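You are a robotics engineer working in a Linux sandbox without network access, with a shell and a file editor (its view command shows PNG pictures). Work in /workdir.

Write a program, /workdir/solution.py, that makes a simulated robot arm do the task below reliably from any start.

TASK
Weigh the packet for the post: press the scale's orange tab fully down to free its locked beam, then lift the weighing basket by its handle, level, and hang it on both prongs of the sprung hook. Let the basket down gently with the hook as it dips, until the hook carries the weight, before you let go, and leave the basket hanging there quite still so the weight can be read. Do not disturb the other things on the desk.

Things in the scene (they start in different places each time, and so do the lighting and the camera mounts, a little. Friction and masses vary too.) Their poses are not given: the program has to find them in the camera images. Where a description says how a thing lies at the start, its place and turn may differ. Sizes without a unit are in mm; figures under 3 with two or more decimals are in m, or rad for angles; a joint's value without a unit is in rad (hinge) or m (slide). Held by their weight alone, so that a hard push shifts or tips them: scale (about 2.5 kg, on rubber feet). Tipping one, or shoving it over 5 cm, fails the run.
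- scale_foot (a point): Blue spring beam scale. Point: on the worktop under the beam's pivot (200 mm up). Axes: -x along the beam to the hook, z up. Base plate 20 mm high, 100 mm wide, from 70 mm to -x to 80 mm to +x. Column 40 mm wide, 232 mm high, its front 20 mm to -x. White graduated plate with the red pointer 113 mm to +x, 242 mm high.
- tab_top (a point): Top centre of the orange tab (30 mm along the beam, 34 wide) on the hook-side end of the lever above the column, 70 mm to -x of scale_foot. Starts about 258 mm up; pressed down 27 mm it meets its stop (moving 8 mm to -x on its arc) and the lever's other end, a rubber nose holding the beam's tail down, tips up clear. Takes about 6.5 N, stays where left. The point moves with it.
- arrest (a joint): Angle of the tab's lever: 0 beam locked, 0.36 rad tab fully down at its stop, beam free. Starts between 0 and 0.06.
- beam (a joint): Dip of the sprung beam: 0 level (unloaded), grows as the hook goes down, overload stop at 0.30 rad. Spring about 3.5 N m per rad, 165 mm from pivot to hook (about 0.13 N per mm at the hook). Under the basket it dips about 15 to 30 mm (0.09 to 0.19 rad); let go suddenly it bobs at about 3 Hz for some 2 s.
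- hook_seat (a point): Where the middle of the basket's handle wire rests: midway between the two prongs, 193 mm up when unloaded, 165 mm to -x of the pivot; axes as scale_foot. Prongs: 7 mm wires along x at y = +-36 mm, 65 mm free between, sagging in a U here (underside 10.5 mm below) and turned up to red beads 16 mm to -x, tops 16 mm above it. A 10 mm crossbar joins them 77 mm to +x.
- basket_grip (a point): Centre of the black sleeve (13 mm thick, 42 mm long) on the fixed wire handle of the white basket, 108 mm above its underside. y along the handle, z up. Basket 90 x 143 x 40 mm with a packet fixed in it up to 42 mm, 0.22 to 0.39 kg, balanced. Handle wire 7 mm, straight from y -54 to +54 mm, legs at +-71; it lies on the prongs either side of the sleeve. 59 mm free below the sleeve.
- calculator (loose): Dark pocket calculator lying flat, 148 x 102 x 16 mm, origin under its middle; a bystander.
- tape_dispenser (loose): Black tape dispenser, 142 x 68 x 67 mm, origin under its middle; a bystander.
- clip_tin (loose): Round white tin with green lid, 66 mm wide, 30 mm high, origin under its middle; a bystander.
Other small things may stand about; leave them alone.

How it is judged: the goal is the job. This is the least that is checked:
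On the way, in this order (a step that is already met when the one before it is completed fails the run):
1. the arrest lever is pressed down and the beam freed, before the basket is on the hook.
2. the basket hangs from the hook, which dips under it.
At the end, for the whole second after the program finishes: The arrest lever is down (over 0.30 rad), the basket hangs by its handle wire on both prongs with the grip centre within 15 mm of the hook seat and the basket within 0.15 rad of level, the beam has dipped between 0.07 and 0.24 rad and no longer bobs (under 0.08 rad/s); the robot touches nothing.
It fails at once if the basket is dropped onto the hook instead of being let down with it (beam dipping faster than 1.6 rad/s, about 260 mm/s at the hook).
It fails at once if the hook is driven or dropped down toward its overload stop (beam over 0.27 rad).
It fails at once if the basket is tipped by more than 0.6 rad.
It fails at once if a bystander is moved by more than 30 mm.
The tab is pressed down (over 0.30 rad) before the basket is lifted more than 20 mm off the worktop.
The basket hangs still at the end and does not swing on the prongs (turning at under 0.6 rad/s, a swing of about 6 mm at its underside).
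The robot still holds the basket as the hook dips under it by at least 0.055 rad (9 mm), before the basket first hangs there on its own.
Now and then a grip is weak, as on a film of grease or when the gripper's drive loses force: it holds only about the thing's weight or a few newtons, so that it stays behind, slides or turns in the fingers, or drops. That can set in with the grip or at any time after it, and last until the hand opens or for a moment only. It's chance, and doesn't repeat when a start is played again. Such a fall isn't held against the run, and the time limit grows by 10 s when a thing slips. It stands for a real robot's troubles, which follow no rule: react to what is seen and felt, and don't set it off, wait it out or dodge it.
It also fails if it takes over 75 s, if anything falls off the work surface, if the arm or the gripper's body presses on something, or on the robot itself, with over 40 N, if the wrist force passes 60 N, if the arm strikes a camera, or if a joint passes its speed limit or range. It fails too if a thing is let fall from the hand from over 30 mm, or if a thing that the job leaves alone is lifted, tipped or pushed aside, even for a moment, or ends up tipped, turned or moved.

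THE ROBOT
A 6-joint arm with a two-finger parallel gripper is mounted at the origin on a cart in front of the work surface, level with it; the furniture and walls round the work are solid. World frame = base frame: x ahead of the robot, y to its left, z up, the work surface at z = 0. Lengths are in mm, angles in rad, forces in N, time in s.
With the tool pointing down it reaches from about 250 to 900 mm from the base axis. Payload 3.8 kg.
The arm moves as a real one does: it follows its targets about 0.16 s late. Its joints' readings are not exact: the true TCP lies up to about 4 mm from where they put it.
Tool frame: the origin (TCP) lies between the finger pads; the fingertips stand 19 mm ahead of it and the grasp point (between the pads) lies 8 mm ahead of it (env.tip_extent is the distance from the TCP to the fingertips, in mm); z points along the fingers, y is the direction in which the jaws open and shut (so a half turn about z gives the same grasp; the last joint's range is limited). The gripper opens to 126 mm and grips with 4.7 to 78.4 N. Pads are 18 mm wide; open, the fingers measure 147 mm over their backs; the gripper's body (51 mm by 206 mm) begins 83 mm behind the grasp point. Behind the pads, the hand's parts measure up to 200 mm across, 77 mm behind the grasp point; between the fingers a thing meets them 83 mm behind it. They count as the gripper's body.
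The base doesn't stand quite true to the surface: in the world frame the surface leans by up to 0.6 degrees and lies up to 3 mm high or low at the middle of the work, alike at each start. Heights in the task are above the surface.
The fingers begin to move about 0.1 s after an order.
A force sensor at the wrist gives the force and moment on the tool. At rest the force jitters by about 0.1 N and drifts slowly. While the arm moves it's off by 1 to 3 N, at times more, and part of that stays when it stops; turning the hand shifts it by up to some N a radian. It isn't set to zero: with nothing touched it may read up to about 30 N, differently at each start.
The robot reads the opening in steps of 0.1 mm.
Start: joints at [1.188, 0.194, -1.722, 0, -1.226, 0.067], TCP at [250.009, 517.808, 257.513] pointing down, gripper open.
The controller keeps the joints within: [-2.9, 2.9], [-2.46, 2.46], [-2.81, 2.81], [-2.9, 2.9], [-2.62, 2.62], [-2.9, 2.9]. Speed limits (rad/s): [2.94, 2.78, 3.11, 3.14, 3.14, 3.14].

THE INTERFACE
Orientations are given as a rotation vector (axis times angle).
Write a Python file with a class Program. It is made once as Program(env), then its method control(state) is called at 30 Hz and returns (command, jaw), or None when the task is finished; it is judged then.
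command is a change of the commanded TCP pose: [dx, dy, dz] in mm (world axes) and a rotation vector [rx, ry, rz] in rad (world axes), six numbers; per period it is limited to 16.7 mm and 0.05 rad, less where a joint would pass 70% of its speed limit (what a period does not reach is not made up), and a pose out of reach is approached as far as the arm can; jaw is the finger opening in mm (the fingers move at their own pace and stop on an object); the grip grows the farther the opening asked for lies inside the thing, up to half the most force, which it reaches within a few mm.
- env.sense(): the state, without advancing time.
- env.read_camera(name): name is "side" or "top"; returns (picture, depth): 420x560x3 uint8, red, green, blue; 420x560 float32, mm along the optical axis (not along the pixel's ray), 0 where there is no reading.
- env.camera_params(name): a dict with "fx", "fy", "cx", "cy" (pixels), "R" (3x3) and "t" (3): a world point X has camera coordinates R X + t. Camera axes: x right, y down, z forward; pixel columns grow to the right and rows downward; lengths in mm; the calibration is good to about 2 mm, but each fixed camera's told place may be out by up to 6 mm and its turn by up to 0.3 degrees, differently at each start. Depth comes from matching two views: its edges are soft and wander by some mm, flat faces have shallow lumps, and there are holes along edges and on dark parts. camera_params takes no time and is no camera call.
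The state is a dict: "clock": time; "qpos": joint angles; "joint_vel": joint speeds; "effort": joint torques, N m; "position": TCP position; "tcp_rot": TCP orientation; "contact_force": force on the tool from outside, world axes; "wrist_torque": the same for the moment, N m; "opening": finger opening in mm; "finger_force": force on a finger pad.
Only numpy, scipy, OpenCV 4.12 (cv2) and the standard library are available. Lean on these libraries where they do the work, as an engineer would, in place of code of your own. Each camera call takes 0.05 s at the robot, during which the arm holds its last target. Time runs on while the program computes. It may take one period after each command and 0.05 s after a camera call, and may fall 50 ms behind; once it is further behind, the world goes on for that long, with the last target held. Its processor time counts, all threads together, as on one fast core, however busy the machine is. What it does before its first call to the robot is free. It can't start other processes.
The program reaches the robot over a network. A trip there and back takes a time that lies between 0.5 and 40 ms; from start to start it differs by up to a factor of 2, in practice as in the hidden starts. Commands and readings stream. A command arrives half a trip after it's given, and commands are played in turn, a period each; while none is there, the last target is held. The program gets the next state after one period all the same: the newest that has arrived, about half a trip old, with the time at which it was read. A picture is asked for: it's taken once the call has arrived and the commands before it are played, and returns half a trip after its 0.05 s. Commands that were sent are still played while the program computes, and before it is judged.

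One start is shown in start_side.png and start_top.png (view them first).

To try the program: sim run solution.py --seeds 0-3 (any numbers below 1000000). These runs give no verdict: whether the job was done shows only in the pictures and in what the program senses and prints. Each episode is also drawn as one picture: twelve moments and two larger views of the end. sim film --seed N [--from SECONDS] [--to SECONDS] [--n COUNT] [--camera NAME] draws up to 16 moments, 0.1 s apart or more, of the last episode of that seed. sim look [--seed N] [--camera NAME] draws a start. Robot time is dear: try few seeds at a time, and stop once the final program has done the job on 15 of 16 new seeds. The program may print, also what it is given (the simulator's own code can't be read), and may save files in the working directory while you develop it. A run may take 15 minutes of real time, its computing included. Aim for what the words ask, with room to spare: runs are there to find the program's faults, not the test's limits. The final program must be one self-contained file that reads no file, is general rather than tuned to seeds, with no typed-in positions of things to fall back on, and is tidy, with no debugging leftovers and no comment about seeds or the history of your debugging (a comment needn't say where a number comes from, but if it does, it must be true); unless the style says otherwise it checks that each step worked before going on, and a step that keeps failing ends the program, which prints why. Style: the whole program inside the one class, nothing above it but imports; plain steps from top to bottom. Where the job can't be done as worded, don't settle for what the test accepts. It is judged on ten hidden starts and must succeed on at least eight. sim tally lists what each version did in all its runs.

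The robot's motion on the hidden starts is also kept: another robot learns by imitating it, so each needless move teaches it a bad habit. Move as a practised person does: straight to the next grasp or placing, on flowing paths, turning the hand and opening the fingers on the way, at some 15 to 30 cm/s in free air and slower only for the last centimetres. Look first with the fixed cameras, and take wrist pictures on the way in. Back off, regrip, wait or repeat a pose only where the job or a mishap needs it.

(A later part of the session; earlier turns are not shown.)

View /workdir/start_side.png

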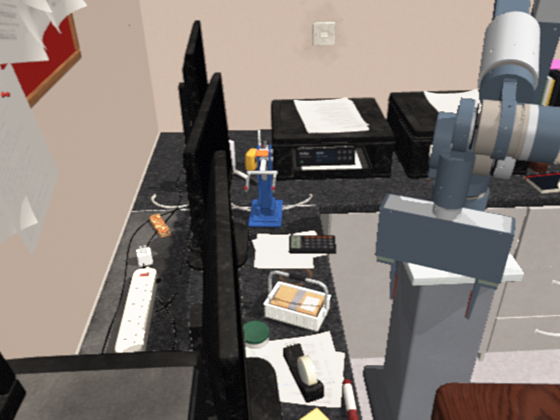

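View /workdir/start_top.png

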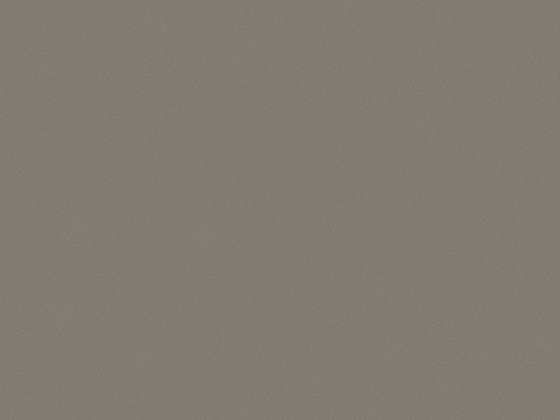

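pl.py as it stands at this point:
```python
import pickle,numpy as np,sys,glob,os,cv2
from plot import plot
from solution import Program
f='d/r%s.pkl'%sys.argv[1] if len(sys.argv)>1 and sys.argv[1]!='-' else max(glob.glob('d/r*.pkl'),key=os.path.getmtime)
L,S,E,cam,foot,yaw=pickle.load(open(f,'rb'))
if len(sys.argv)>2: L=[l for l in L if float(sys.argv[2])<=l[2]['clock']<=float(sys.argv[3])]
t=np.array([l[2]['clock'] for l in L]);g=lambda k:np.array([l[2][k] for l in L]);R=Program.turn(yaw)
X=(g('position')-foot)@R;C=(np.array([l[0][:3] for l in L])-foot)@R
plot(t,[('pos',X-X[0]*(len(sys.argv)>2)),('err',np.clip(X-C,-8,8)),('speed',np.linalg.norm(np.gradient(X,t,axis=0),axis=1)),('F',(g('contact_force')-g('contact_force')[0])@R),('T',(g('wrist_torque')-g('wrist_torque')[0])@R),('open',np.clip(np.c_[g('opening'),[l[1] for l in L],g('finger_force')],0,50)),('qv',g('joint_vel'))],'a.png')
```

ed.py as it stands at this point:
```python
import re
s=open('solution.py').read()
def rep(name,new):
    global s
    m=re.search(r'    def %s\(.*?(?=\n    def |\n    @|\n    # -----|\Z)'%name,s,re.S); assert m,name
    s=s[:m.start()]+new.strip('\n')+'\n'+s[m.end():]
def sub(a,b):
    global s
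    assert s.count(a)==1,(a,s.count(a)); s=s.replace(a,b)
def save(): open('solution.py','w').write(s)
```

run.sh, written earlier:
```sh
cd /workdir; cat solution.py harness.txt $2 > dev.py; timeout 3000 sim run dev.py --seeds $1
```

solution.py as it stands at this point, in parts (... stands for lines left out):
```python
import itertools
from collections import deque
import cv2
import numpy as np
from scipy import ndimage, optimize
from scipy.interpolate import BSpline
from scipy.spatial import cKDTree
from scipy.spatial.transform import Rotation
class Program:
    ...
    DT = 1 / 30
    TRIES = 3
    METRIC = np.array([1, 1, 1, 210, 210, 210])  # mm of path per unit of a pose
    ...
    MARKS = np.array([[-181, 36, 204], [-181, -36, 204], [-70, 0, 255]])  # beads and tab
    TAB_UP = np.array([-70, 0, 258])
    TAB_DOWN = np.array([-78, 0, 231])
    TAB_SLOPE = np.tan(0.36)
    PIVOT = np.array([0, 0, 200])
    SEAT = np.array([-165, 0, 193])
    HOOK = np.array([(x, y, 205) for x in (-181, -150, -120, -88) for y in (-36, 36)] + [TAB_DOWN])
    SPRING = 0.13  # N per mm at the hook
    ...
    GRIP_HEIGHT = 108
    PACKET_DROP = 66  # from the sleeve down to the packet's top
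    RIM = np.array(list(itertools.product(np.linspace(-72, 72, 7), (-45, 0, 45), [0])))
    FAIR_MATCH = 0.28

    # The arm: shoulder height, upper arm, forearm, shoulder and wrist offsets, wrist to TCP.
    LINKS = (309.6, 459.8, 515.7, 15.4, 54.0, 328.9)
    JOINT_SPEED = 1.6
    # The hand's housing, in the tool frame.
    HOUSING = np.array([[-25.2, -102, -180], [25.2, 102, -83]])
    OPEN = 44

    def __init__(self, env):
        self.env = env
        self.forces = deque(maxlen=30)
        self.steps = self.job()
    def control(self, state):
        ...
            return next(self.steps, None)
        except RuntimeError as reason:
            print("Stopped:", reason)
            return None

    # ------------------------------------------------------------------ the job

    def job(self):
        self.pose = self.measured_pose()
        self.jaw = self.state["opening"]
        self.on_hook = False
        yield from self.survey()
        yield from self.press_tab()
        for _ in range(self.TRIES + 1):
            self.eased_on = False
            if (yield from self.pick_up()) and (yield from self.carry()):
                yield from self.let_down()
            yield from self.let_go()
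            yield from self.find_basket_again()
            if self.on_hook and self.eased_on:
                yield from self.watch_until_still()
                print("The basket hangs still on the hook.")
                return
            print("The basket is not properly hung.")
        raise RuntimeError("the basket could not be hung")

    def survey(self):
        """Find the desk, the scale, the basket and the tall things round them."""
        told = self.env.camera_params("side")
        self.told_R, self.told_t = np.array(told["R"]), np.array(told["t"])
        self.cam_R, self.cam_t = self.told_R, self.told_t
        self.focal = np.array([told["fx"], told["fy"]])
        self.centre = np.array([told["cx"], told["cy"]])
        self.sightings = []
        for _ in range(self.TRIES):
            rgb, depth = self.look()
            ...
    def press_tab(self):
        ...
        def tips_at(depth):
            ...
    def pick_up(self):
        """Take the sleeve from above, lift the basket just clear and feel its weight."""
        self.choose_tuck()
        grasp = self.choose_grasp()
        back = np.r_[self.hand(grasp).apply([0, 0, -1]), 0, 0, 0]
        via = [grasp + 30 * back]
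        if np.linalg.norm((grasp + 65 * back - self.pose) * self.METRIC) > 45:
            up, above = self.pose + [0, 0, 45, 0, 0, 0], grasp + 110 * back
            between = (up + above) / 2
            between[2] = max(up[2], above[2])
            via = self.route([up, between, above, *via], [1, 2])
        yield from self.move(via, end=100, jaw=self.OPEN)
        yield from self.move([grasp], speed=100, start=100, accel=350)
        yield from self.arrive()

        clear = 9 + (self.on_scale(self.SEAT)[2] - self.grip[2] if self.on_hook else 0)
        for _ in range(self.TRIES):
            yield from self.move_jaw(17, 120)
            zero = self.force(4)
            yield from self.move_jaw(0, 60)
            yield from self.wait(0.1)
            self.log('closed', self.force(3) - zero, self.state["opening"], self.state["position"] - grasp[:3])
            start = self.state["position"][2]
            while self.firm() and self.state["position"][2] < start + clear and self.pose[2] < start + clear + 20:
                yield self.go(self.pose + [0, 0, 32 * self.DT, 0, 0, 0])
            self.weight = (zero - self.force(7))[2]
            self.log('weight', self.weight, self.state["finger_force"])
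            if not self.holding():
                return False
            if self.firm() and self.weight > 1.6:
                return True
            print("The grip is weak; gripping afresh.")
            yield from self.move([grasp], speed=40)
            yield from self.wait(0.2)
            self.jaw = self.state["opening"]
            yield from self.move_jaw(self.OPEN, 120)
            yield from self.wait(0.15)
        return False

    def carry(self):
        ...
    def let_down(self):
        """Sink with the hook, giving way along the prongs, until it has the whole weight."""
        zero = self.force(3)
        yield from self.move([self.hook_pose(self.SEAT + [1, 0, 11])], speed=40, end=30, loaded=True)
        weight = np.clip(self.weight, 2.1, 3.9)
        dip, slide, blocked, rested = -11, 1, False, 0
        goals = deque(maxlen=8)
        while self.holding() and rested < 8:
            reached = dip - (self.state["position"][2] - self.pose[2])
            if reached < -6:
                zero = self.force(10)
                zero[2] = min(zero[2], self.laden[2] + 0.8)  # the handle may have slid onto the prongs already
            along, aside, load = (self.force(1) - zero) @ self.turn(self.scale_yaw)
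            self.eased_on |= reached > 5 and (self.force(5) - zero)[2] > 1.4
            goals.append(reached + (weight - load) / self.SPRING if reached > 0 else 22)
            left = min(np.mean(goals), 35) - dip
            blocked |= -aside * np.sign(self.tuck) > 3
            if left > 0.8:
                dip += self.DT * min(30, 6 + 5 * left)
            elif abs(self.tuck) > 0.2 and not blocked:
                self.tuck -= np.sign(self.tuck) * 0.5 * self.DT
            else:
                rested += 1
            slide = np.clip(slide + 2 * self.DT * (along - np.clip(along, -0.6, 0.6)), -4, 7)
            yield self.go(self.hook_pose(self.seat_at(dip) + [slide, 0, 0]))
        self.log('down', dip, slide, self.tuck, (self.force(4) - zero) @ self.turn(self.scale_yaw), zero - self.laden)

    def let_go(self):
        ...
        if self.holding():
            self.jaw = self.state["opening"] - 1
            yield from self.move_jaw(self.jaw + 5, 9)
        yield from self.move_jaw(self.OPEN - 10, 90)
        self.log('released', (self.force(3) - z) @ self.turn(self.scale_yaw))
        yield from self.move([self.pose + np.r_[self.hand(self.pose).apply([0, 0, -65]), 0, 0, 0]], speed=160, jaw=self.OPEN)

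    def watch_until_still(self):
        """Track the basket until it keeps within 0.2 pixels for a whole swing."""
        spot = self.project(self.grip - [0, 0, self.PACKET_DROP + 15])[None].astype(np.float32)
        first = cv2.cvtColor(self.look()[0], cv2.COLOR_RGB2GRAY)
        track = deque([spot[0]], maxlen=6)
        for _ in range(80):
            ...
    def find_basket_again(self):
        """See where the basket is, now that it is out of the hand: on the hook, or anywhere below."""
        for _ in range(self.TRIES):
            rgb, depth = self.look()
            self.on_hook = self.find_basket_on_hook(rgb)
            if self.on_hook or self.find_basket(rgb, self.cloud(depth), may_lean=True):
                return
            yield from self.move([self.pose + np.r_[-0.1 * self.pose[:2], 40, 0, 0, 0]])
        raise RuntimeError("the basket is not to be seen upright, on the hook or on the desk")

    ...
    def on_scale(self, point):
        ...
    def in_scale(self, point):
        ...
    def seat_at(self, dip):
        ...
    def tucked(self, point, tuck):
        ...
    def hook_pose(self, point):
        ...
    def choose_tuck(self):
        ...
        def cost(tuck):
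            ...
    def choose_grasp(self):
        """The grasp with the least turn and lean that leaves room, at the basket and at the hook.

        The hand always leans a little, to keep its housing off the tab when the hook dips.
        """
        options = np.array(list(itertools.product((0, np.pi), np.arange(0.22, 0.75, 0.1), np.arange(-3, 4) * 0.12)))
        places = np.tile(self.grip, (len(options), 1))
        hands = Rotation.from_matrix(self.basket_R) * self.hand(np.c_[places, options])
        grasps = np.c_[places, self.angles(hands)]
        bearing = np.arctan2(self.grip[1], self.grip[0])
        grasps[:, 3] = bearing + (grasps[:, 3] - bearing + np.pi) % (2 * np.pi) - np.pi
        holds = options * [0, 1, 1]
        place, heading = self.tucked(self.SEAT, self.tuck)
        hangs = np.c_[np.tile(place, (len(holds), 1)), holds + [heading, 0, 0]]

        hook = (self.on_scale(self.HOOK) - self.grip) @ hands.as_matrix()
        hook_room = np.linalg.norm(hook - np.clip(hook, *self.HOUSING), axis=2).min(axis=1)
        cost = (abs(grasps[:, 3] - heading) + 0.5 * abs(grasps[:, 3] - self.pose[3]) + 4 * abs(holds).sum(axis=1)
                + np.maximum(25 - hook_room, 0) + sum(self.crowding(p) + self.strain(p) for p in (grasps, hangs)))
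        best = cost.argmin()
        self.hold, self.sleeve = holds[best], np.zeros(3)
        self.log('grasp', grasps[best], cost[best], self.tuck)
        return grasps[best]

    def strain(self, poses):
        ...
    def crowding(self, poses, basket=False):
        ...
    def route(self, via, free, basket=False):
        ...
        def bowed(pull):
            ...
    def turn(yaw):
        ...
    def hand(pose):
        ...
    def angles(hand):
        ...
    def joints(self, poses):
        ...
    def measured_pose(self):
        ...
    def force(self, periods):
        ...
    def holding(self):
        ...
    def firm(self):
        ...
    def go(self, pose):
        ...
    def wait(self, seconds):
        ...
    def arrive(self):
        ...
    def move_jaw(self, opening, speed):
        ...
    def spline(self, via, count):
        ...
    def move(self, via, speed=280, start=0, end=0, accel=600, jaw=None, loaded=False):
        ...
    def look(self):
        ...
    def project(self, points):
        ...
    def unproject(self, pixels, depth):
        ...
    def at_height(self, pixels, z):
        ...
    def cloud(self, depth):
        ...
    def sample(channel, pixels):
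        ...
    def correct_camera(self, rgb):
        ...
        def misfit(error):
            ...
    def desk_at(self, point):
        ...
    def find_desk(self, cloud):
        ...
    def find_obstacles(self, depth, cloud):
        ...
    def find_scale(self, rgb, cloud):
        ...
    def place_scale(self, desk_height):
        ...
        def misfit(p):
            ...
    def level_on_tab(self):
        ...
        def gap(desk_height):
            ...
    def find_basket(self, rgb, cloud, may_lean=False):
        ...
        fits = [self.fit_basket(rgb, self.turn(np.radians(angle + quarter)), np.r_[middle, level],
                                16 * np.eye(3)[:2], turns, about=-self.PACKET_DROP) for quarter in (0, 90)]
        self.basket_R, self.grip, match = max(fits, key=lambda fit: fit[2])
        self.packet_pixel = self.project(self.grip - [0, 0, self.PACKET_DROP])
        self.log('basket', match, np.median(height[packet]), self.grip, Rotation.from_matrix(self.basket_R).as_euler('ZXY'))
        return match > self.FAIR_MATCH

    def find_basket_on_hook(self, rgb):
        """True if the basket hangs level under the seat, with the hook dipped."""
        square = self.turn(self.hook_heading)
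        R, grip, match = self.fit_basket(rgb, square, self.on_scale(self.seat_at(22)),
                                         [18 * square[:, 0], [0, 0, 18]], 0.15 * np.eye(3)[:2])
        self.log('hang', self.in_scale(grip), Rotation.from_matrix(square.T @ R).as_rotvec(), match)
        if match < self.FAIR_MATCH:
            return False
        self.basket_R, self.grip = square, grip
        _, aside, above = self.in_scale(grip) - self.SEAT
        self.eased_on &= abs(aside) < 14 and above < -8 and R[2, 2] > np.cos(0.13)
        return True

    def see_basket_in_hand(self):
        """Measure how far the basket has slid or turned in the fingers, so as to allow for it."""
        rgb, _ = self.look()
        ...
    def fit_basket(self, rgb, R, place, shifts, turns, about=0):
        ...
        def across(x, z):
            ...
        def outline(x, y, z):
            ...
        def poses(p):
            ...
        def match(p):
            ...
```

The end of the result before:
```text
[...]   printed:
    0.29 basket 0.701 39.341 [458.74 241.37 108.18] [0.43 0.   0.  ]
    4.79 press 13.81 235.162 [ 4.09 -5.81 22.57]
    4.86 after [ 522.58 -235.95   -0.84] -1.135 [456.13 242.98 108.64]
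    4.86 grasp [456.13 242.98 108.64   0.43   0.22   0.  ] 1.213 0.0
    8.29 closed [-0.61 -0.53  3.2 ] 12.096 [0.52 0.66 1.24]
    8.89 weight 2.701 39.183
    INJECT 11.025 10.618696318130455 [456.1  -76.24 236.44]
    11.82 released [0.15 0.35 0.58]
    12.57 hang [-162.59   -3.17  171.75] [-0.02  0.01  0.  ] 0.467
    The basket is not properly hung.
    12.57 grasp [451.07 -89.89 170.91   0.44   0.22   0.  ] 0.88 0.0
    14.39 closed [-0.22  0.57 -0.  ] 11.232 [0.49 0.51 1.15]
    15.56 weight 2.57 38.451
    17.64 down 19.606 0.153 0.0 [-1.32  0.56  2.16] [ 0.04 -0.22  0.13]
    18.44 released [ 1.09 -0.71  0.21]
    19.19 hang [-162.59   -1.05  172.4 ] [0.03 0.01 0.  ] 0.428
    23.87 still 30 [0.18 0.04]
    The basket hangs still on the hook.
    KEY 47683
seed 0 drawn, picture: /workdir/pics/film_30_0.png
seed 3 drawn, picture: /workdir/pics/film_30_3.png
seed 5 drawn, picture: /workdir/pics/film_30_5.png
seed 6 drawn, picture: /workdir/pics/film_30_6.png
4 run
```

```bash
cd /workdir; python3 pl.py 47315 10 21; cat > t9.py <<'E'
import pickle,numpy as np,cv2
T=[]
for k in (48467,47315,47683):
    S=pickle.load(open('d/r%d.pkl'%k,'rb'))[1]
    T.append(cv2.resize(S[2][0][0][130:310,205:345,::-1],None,fx=4.2,fy=4.2,interpolation=cv2.INTER_CUBIC))
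cv2.imwrite('b.png',np.hstack(T))
E
python3 t9.py
```

View /workdir/a.png

View /workdir/b.png

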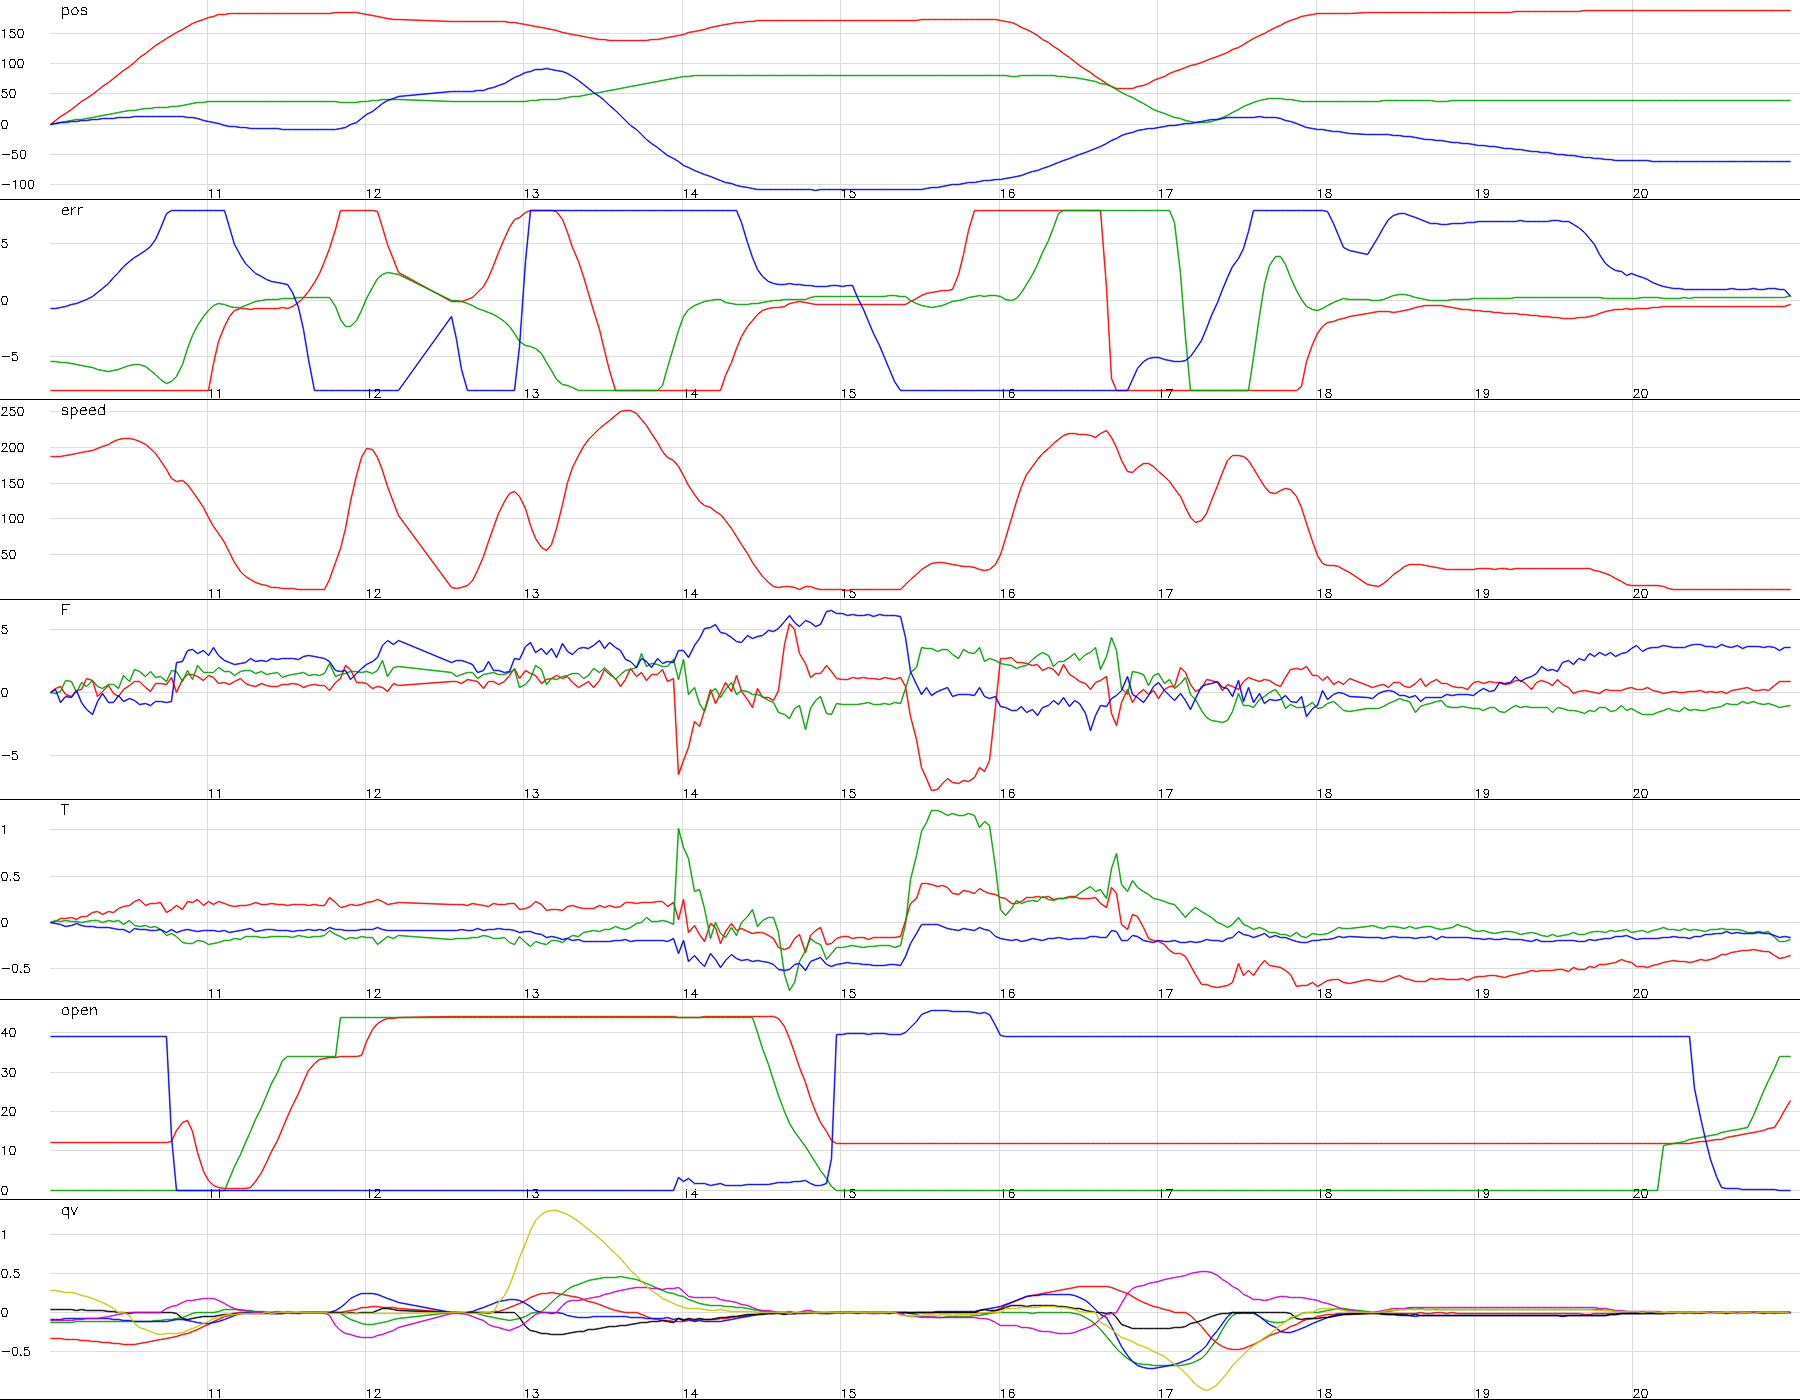

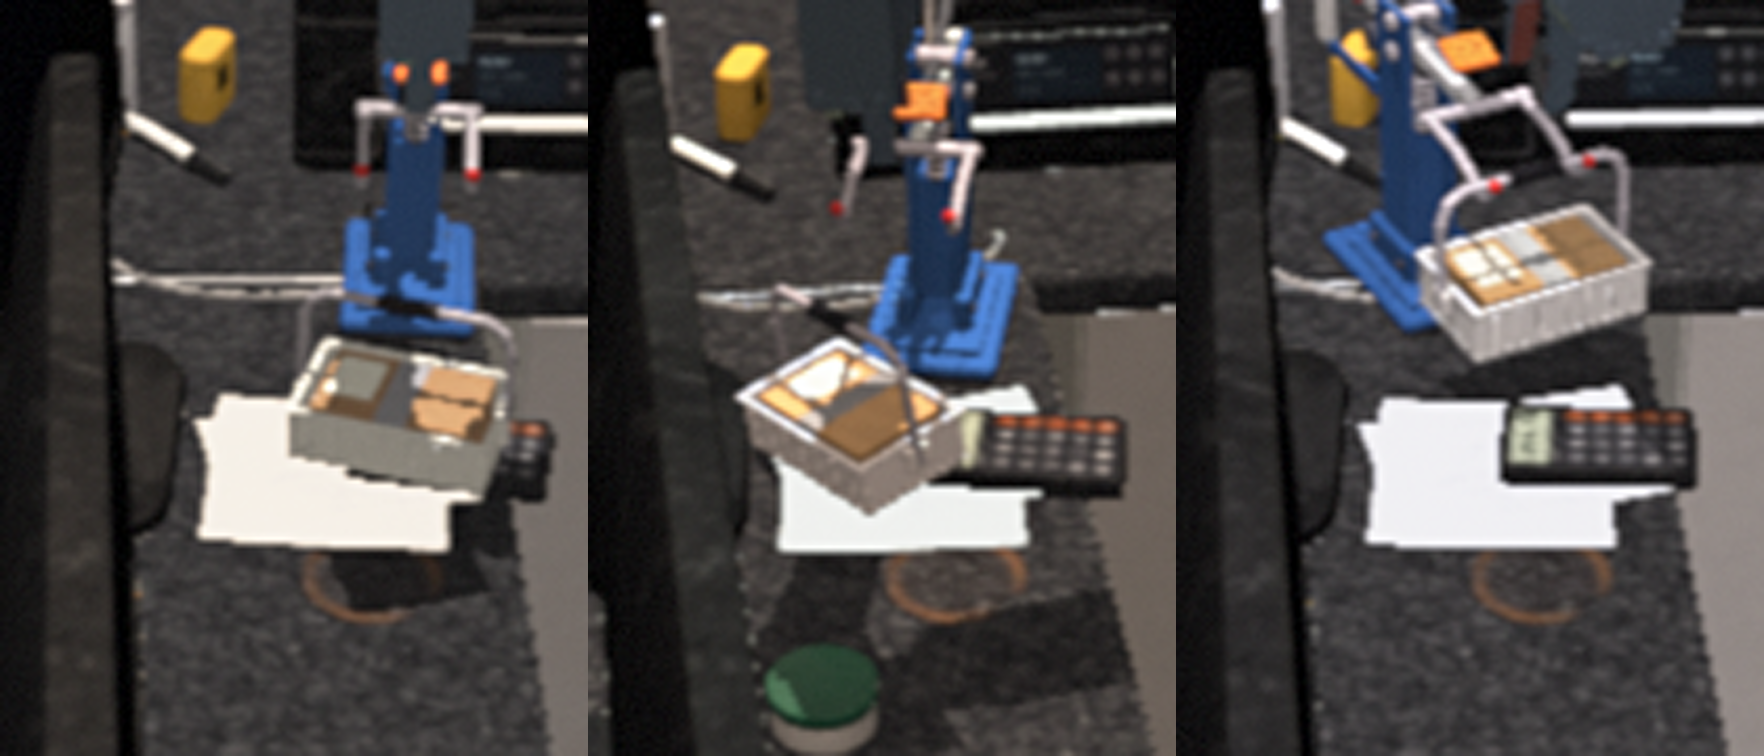

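```bash
cd /workdir; cat > e5.py <<'E'
from ed import *
rep('job','''
    def job(self):
        self.pose = self.measured_pose()
        self.jaw = self.state["opening"]
        self.on_hook, self.weight = False, 3.0
        yield from self.survey()
        yield from self.press_tab()
        for _ in range(self.TRIES + 1):
            self.eased_on = False
            if (yield from self.pick_up()) and (yield from self.carry()):
                yield from self.let_down()
            yield from self.let_go()
            yield from self.find_basket_again()
            if not self.on_hook:
                print("The basket got away from the fingers.")
            elif (yield from self.rests_seated()) and self.eased_on:
                _, aside, above = self.in_scale(self.grip) - self.SEAT
                print(f"The basket ({self.weight:.1f} N) hangs still, {abs(aside):.0f} mm off centre, "
                      f"with the hook {-above:.0f} mm down.")
                return
            else:
                print("The basket was not properly let down on the hook.")
        raise RuntimeError("the basket could not be hung")
''')
rep('watch_until_still','''
    def rests_seated(self):
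        """Watch the basket until it is still for a whole swing. True if it then hangs as it should."""
        spot = self.project(self.grip - [0, 0, self.PACKET_DROP + 15])[None].astype(np.float32)
        first = cv2.cvtColor(self.look()[0], cv2.COLOR_RGB2GRAY)
        track = deque([spot[0]], maxlen=6)
        deadline = self.state["clock"] + 15
        while len(track) < track.maxlen or np.ptp(track, axis=0).max() > 0.25:
            if self.state["clock"] > deadline:
                raise RuntimeError("the basket does not come to rest")
            yield from self.wait(0.05)
            rgb, _ = self.look()
            grey = cv2.cvtColor(rgb, cv2.COLOR_RGB2GRAY)
            track.append(cv2.calcOpticalFlowPyrLK(first, grey, spot, None, winSize=(45, 17), maxLevel=0)[0][0])
        self.log('still', np.ptp(track, axis=0))
        if not self.find_basket_on_hook(rgb):
            return False
        _, aside, above = self.in_scale(self.grip) - self.SEAT
        return abs(aside) < 14 and above < -9 and self.basket_R[2, 2] > np.cos(0.13)
''')
rep('find_basket_on_hook','''
    def find_basket_on_hook(self, rgb):
        """Fit the basket as it would hang from the seat."""
        square = self.turn(self.hook_heading)
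        R, grip, match = self.fit_basket(rgb, square, self.on_scale(self.seat_at(22)),
                                         [18 * square[:, 0], [0, 0, 18]], 0.2 * np.eye(3))
        self.log('hang', self.in_scale(grip), Rotation.from_matrix(square.T @ R).as_rotvec(), match)
        if match > self.FAIR_MATCH:
            self.basket_R, self.grip = R, grip
        return match > self.FAIR_MATCH
''')
sub('''            self.weight = (zero - self.force(7))[2]
            self.log('weight', self.weight, self.state["finger_force"])''','''            pull = (zero - self.force(7))[2]
            self.log('weight', pull, self.state["finger_force"])''')
sub('''            if self.firm() and self.weight > 1.6:
''','''            if self.firm() and pull > 1.6:
                if pull < 4.6:  # any more is not the basket's weight alone
                    self.weight = np.clip(pull, 2.1, 3.9)
''')
sub('''        weight = np.clip(self.weight, 2.1, 3.9)
''','')
sub("(weight - load)","(self.weight - load)")
sub('''            up, above = self.pose + [0, 0, 45, 0, 0, 0], grasp + 110 * back
''','''            up = self.pose + [0, 0, np.clip(self.TAB_UP[2] + 40 - self.pose[2], 5, 45), 0, 0, 0]
            above = grasp + 110 * back
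''')
sub('''        hook_room = np.linalg.norm(hook - np.clip(hook, *self.HOUSING), axis=2).min(axis=1)
''','''        hook_room = np.minimum(*(np.linalg.norm(hook - np.clip(hook, *box), axis=2).min(axis=1)
                                 for box in (self.HOUSING, self.FINGERS)))
''')
sub("np.maximum(25 - hook_room, 0)","np.maximum(20 - hook_room, 0)")
sub('''    # The hand's housing, in the tool frame.
''','''
    # The hand: boxes round its housing and its open fingers, in the tool frame.
''')
sub('''    OPEN = 44''','''    FINGERS = np.array([[-10, -34, -83], [10, 34, 19]])
    OPEN = 44''')
save()
E
python3 e5.py; bash run.sh 20-27 | grep -v -e before -e drawn -e printed
```

```text
seed 20: ran (20.37 s, 0.67 s of it while the program computed)
  peaks (forces smoothed over 0.04 s; joint_speed as a share of its limit): {'wrist_N': 20.37, 'joint_speed': 0.27}
    0.07 hand [-3.    0.15] 8.696
    0.30 basket 0.548 40.325 [536.61 185.65 110.9 ] [1.18 0.   0.  ]
    4.91 press 13.042 232.1 [ 3.06 -1.72 19.7 ]
    4.91 hand [-1.45 -1.  ] 8.819
    4.91 desk [0.01 0.12] -1.518 0.111
    4.91 after [ 441.33 -193.64    0.11] -1.702 [533.54 183.88 108.94]
    4.96 grasp [533.54 183.88 108.94   1.18   0.22   0.  ] 2.224 0.0
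    7.96 closed [-0.81  0.39  3.82] 12.096 [0.7  0.71 1.36]
    8.56 weight 3.753 39.199
    11.40 in hand [-1.84 -0.    4.09] [-0.01 -0.01 -0.  ] 0.515
    13.28 down 31.132 0.736 0.0 [-0.77  0.43  3.6 ] [ 0.02  0.57 -0.04]
    14.05 released [ 0.68 -0.45 -0.43]
    14.85 hang [-162.59   -0.51  167.51] [ 0.01 -0.01  0.01] 0.509
    18.84 still [0.04 0.24]
    18.96 hang [-162.59   -0.68  167.21] [-0.   -0.02  0.01] 0.514
    The basket (3.8 N) hangs still, 1 mm off centre, with the hook 26 mm down.
    KEY 51024
seed 21: ran (17.79 s, 0.72 s of it while the program computed)
  peaks (forces smoothed over 0.04 s; joint_speed as a share of its limit): {'wrist_N': 20.26, 'joint_speed': 0.32}
    0.11 hand [3.7 2.7] 9.088
    0.38 basket 0.637 39.539 [493.32 204.78 111.74] [0.81 0.   0.  ]
    5.08 press 13.874 230.846 [ 2.39 -1.85 19.8 ]
    5.08 hand [-1.3  -0.15] 9.423
    5.16 desk [-0.16  0.2 ] 0.966 0.738
    5.16 after [ 442.76 -195.54    0.74] -2.026 [491.09 201.41 109.98]
    5.16 grasp [491.09 201.41 109.98   0.81   0.22   0.  ] 2.292 0.0
    8.19 closed [-0.96 -0.75  4.54] 12.096 [0.63 0.6  1.34]
    8.76 weight 4.187 39.199
    11.68 in hand [-2.97 -0.    4.35] [ 0.   -0.03  0.  ] 0.448
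    13.74 down 32.629 0.467 0.0 [-0.75  0.91  3.87] [-0.13  0.41  0.14]
    14.51 released [ 0.55 -0.33 -0.81]
    15.33 hang [-162.59    0.6   166.62] [ 0.01 -0.03 -0.  ] 0.451
    16.36 still [0.13 0.22]
    16.48 hang [-162.59    0.64  166.83] [-0.   -0.03  0.01] 0.469
    The basket (3.9 N) hangs still, 1 mm off centre, with the hook 26 mm down.
    KEY 45755
seed 22: ran (20.59 s, 0.42 s of it while the program computed)
  peaks (forces smoothed over 0.04 s; joint_speed as a share of its limit): {'wrist_N': 20.35, 'joint_speed': 0.31}
    0.07 hand [1.45 0.3 ] 8.795
    0.23 basket 0.651 40.621 [490.3  185.81 112.78] [2.04 0.   0.  ]
    5.09 press 13.024 231.785 [ 3.71 -2.55 20.41]
    5.09 hand [-1.45  0.45] 8.093
    5.09 desk [-0.1   0.21] 2.55 0.131
    5.09 after [ 511.62 -262.98    0.13] -1.087 [488.19 179.69 109.84]
    5.09 grasp [488.19 179.69 109.84   2.04   0.22   0.  ] 2.902 0.0
    8.44 closed [0.92 0.62 1.43] 12.096 [0.14 1.17 1.22]
    9.04 weight 4.077 39.194
    12.26 in hand [-5.   -0.    6.43] [-0.    0.02 -0.  ] 0.402
    14.41 down 33.225 -0.169 0.0 [-0.81  0.67  3.73] [-0.37  0.41 -0.  ]
    15.18 released [ 0.88 -0.78 -0.29]
    15.97 hang [-162.59    1.1   165.87] [ 0.03  0.03 -0.02] 0.417
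    19.21 still [0.22 0.08]
    19.27 hang [-162.59    1.17  165.  ] [-0.03  0.03 -0.02] 0.443
    The basket (3.9 N) hangs still, 1 mm off centre, with the hook 28 mm down.
    KEY 46052
seed 23: ran (21.75 s, 0.55 s of it while the program computed)
  peaks (forces smoothed over 0.04 s; joint_speed as a share of its limit): {'wrist_N': 24.2, 'joint_speed': 0.46}
    0.12 hand [-0.7   0.45] 8.817
    0.31 basket 0.612 36.648 [496.12 188.83 106.12] [2.67 0.   0.  ]
    4.58 press 15.601 235.312 [ 3.54 -4.21 23.63]
    4.58 hand [-1.7   0.55] 9.237
    4.63 desk [-0.17  0.15] -3.636 -0.977
    4.63 after [ 525.9  -232.68   -0.98] -1.095 [494.12 188.02 108.24]
    4.63 grasp [494.12 188.02 108.24  -0.48   0.22   0.  ] 2.64 0.0
    8.30 closed [-0.84 -0.06  3.45] 12.096 [0.4  0.62 1.11]
    8.37 weight -2.529 18.202
    The grip is weak; gripping afresh.
    9.70 closed [ 0.05  0.15 -2.65] 11.952 [-0.23  0.29  0.66]
    10.27 weight 3.868 39.198
    13.01 in hand [ 0.57 -0.    3.03] [-0.02  0.01  0.  ] 0.429
    15.01 down 34.491 0.326 0.0 [-0.79 -0.28  3.69] [-0.04  0.49 -0.24]
    15.81 released [ 0.55  0.48 -0.28]
    16.60 hang [-162.59    2.1   165.38] [ 0.02  0.03 -0.03] 0.442
    20.29 still [0.25 0.05]
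    20.37 hang [-162.59    2.12  164.85] [-0.02  0.03 -0.03] 0.459
    The basket (3.9 N) hangs still, 2 mm off centre, with the hook 28 mm down.
    KEY 46273
seed 24: ran (17.13 s, 0.52 s of it while the program computed)
  peaks (forces smoothed over 0.04 s; joint_speed as a share of its limit): {'wrist_N': 21.5, 'joint_speed': 0.42}
    0.15 hand [-1.   -0.15] 9.307
    0.37 basket 0.674 39.719 [493.97 206.94 110.19] [3.06 0.   0.  ]
    5.03 press 13.143 234.923 [ 3.26 -4.6  20.75]
    5.03 hand [-1.3 -0.7] 8.779
    5.08 desk [0.02 0.07] -1.113 0.74
    5.08 after [ 540.45 -253.      0.74] -1.23 [491.62 206.05 109.32]
    5.08 grasp [491.62 206.05 109.32  -0.09   0.22  -0.  ] 1.898 0.0
    8.57 closed [-1.51 -0.49  4.07] 12.096 [0.52 0.49 1.21]
    9.18 weight 3.435 39.199
    11.75 in hand [0.68 0.   2.96] [-0.01  0.01 -0.  ] 0.466
    13.42 down 27.169 0.728 0.0 [-0.65  0.21  3.35] [0.21 0.1  0.01]
    14.18 released [ 0.34 -0.27  0.02]
    14.97 hang [-162.59    0.94  168.93] [ 0.02  0.02 -0.03] 0.487
    15.76 still [0.23 0.13]
    15.82 hang [-162.59    1.44  168.83] [-0.01  0.03 -0.03] 0.503
    The basket (3.4 N) hangs still, 1 mm off centre, with the hook 24 mm down.
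    KEY 48631
seed 25: ran (17.23 s, 0.33 s of it while the program computed)
  peaks (forces smoothed over 0.04 s; joint_speed as a share of its limit): {'wrist_N': 20.05, 'joint_speed': 0.49}
    0.07 hand [4.3  3.15] 8.184
    0.19 basket 0.589 38.603 [502.94 129.77 113.32] [2.54 0.   0.  ]
    5.12 press 14.045 231.906 [ 2.92 -1.9  19.64]
    5.12 hand [-2.  -0.7] 8.42
    5.17 desk [0.03 0.24] 0.299 0.417
    5.17 after [ 519.42 -236.39    0.42] -1.307 [499.12 125.45 109.95]
    5.17 grasp [499.12 125.45 109.95  -0.6    0.22   0.  ] 2.601 0.0
    8.67 closed [-1.61 -0.53  4.43] 12.096 [0.41 0.62 1.15]
    9.27 weight 3.572 39.2
    11.75 in hand [ 2.44 -0.    3.53] [-0.01  0.02  0.  ] 0.497
    13.52 down 26.884 0.989 0.0 [-0.66  0.12  3.39] [ 0.1   0.45 -0.38]
    14.28 released [ 0.25 -0.22 -0.38]
    15.08 hang [-162.59    1.21  169.39] [ 0.    0.04 -0.02] 0.497
    15.88 still [0.17 0.08]
    15.93 hang [-162.59    1.25  169.1 ] [-0.03  0.03 -0.01] 0.519
    The basket (3.6 N) hangs still, 1 mm off centre, with the hook 24 mm down.
    KEY 46744
seed 26: ran (17.92 s, 0.36 s of it while the program computed)
  peaks (forces smoothed over 0.04 s; joint_speed as a share of its limit): {'wrist_N': 22.96, 'joint_speed': 0.35}
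    0.15 hand [0.3  3.85] 8.556
    0.31 basket 0.716 38.786 [478.75 194.57 108.24] [2.24 0.   0.  ]
    4.82 press 15.413 235.265 [ 2.68 -5.08 22.31]
    4.82 hand [-1.15 -0.3 ] 7.66
    4.82 desk [-0.11  0.05] -1.891 0.549
    4.82 after [ 549.73 -243.34    0.55] -1.304 [477.06 194.88 109.08]
    4.88 grasp [477.06 194.88 109.08   2.24   0.22   0.  ] 3.622 0.0
    8.41 closed [0.61 0.65 1.12] 12.096 [0.44 0.53 1.16]
    9.01 weight 3.802 39.198
    12.45 in hand [ 0.73 -0.    3.34] [0. 0. 0.] 0.494
    14.25 down 31.624 0.519 0.0 [-1.03  0.96  3.6 ] [-0.34 -0.08 -0.14]
    15.02 released [ 0.74 -0.41 -0.27]
    15.82 hang [-162.59    2.21  164.47] [ 0.02  0.03 -0.04] 0.492
    16.61 still [0.2  0.22]
    16.61 hang [-162.59    1.99  164.5 ] [-0.01  0.03 -0.02] 0.518
    The basket (3.8 N) hangs still, 2 mm off centre, with the hook 28 mm down.
    KEY 46741
seed 27: ran (17.86 s, 0.53 s of it while the program computed)
  peaks (forces smoothed over 0.04 s; joint_speed as a share of its limit): {'wrist_N': 23.22, 'joint_speed': 0.42}
    0.07 hand [4.4  3.85] 9.03
    0.30 basket 0.807 37.199 [492.84 241.78 110.14] [3.03 0.   0.  ]
    4.84 press 15.176 234.998 [ 4.23 -4.95 22.25]
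    4.84 hand [-0.7  -0.45] 8.964
    4.84 desk [-0.2   0.28] -1.649 0.14
    4.84 after [ 516.57 -246.19    0.14] -1.312 [491.65 242.25 110.56]
    4.84 grasp [491.65 242.25 110.56  -0.11   0.22   0.  ] 1.852 0.0
    8.49 closed [-0.56 -0.68  2.75] 12.096 [0.52 0.53 1.19]
    9.09 weight 4.449 39.199
    11.74 in hand [ 1.2  -0.    5.43] [-0.01  0.03 -0.  ] 0.511
    13.76 down 32.763 0.182 0.0 [-1.08  0.29  3.64] [ 0.02  0.21 -0.19]
    14.53 released [ 0.87 -0.04 -0.16]
    15.32 hang [-162.59    1.11  163.62] [ 0.01  0.03 -0.02] 0.513
    16.46 still [0.05 0.25]
    16.54 hang [-162.59    1.08  163.98] [ 0.01  0.03 -0.02] 0.52
    The basket (3.9 N) hangs still, 1 mm off centre, with the hook 29 mm down.
    KEY 47863
8 run
```

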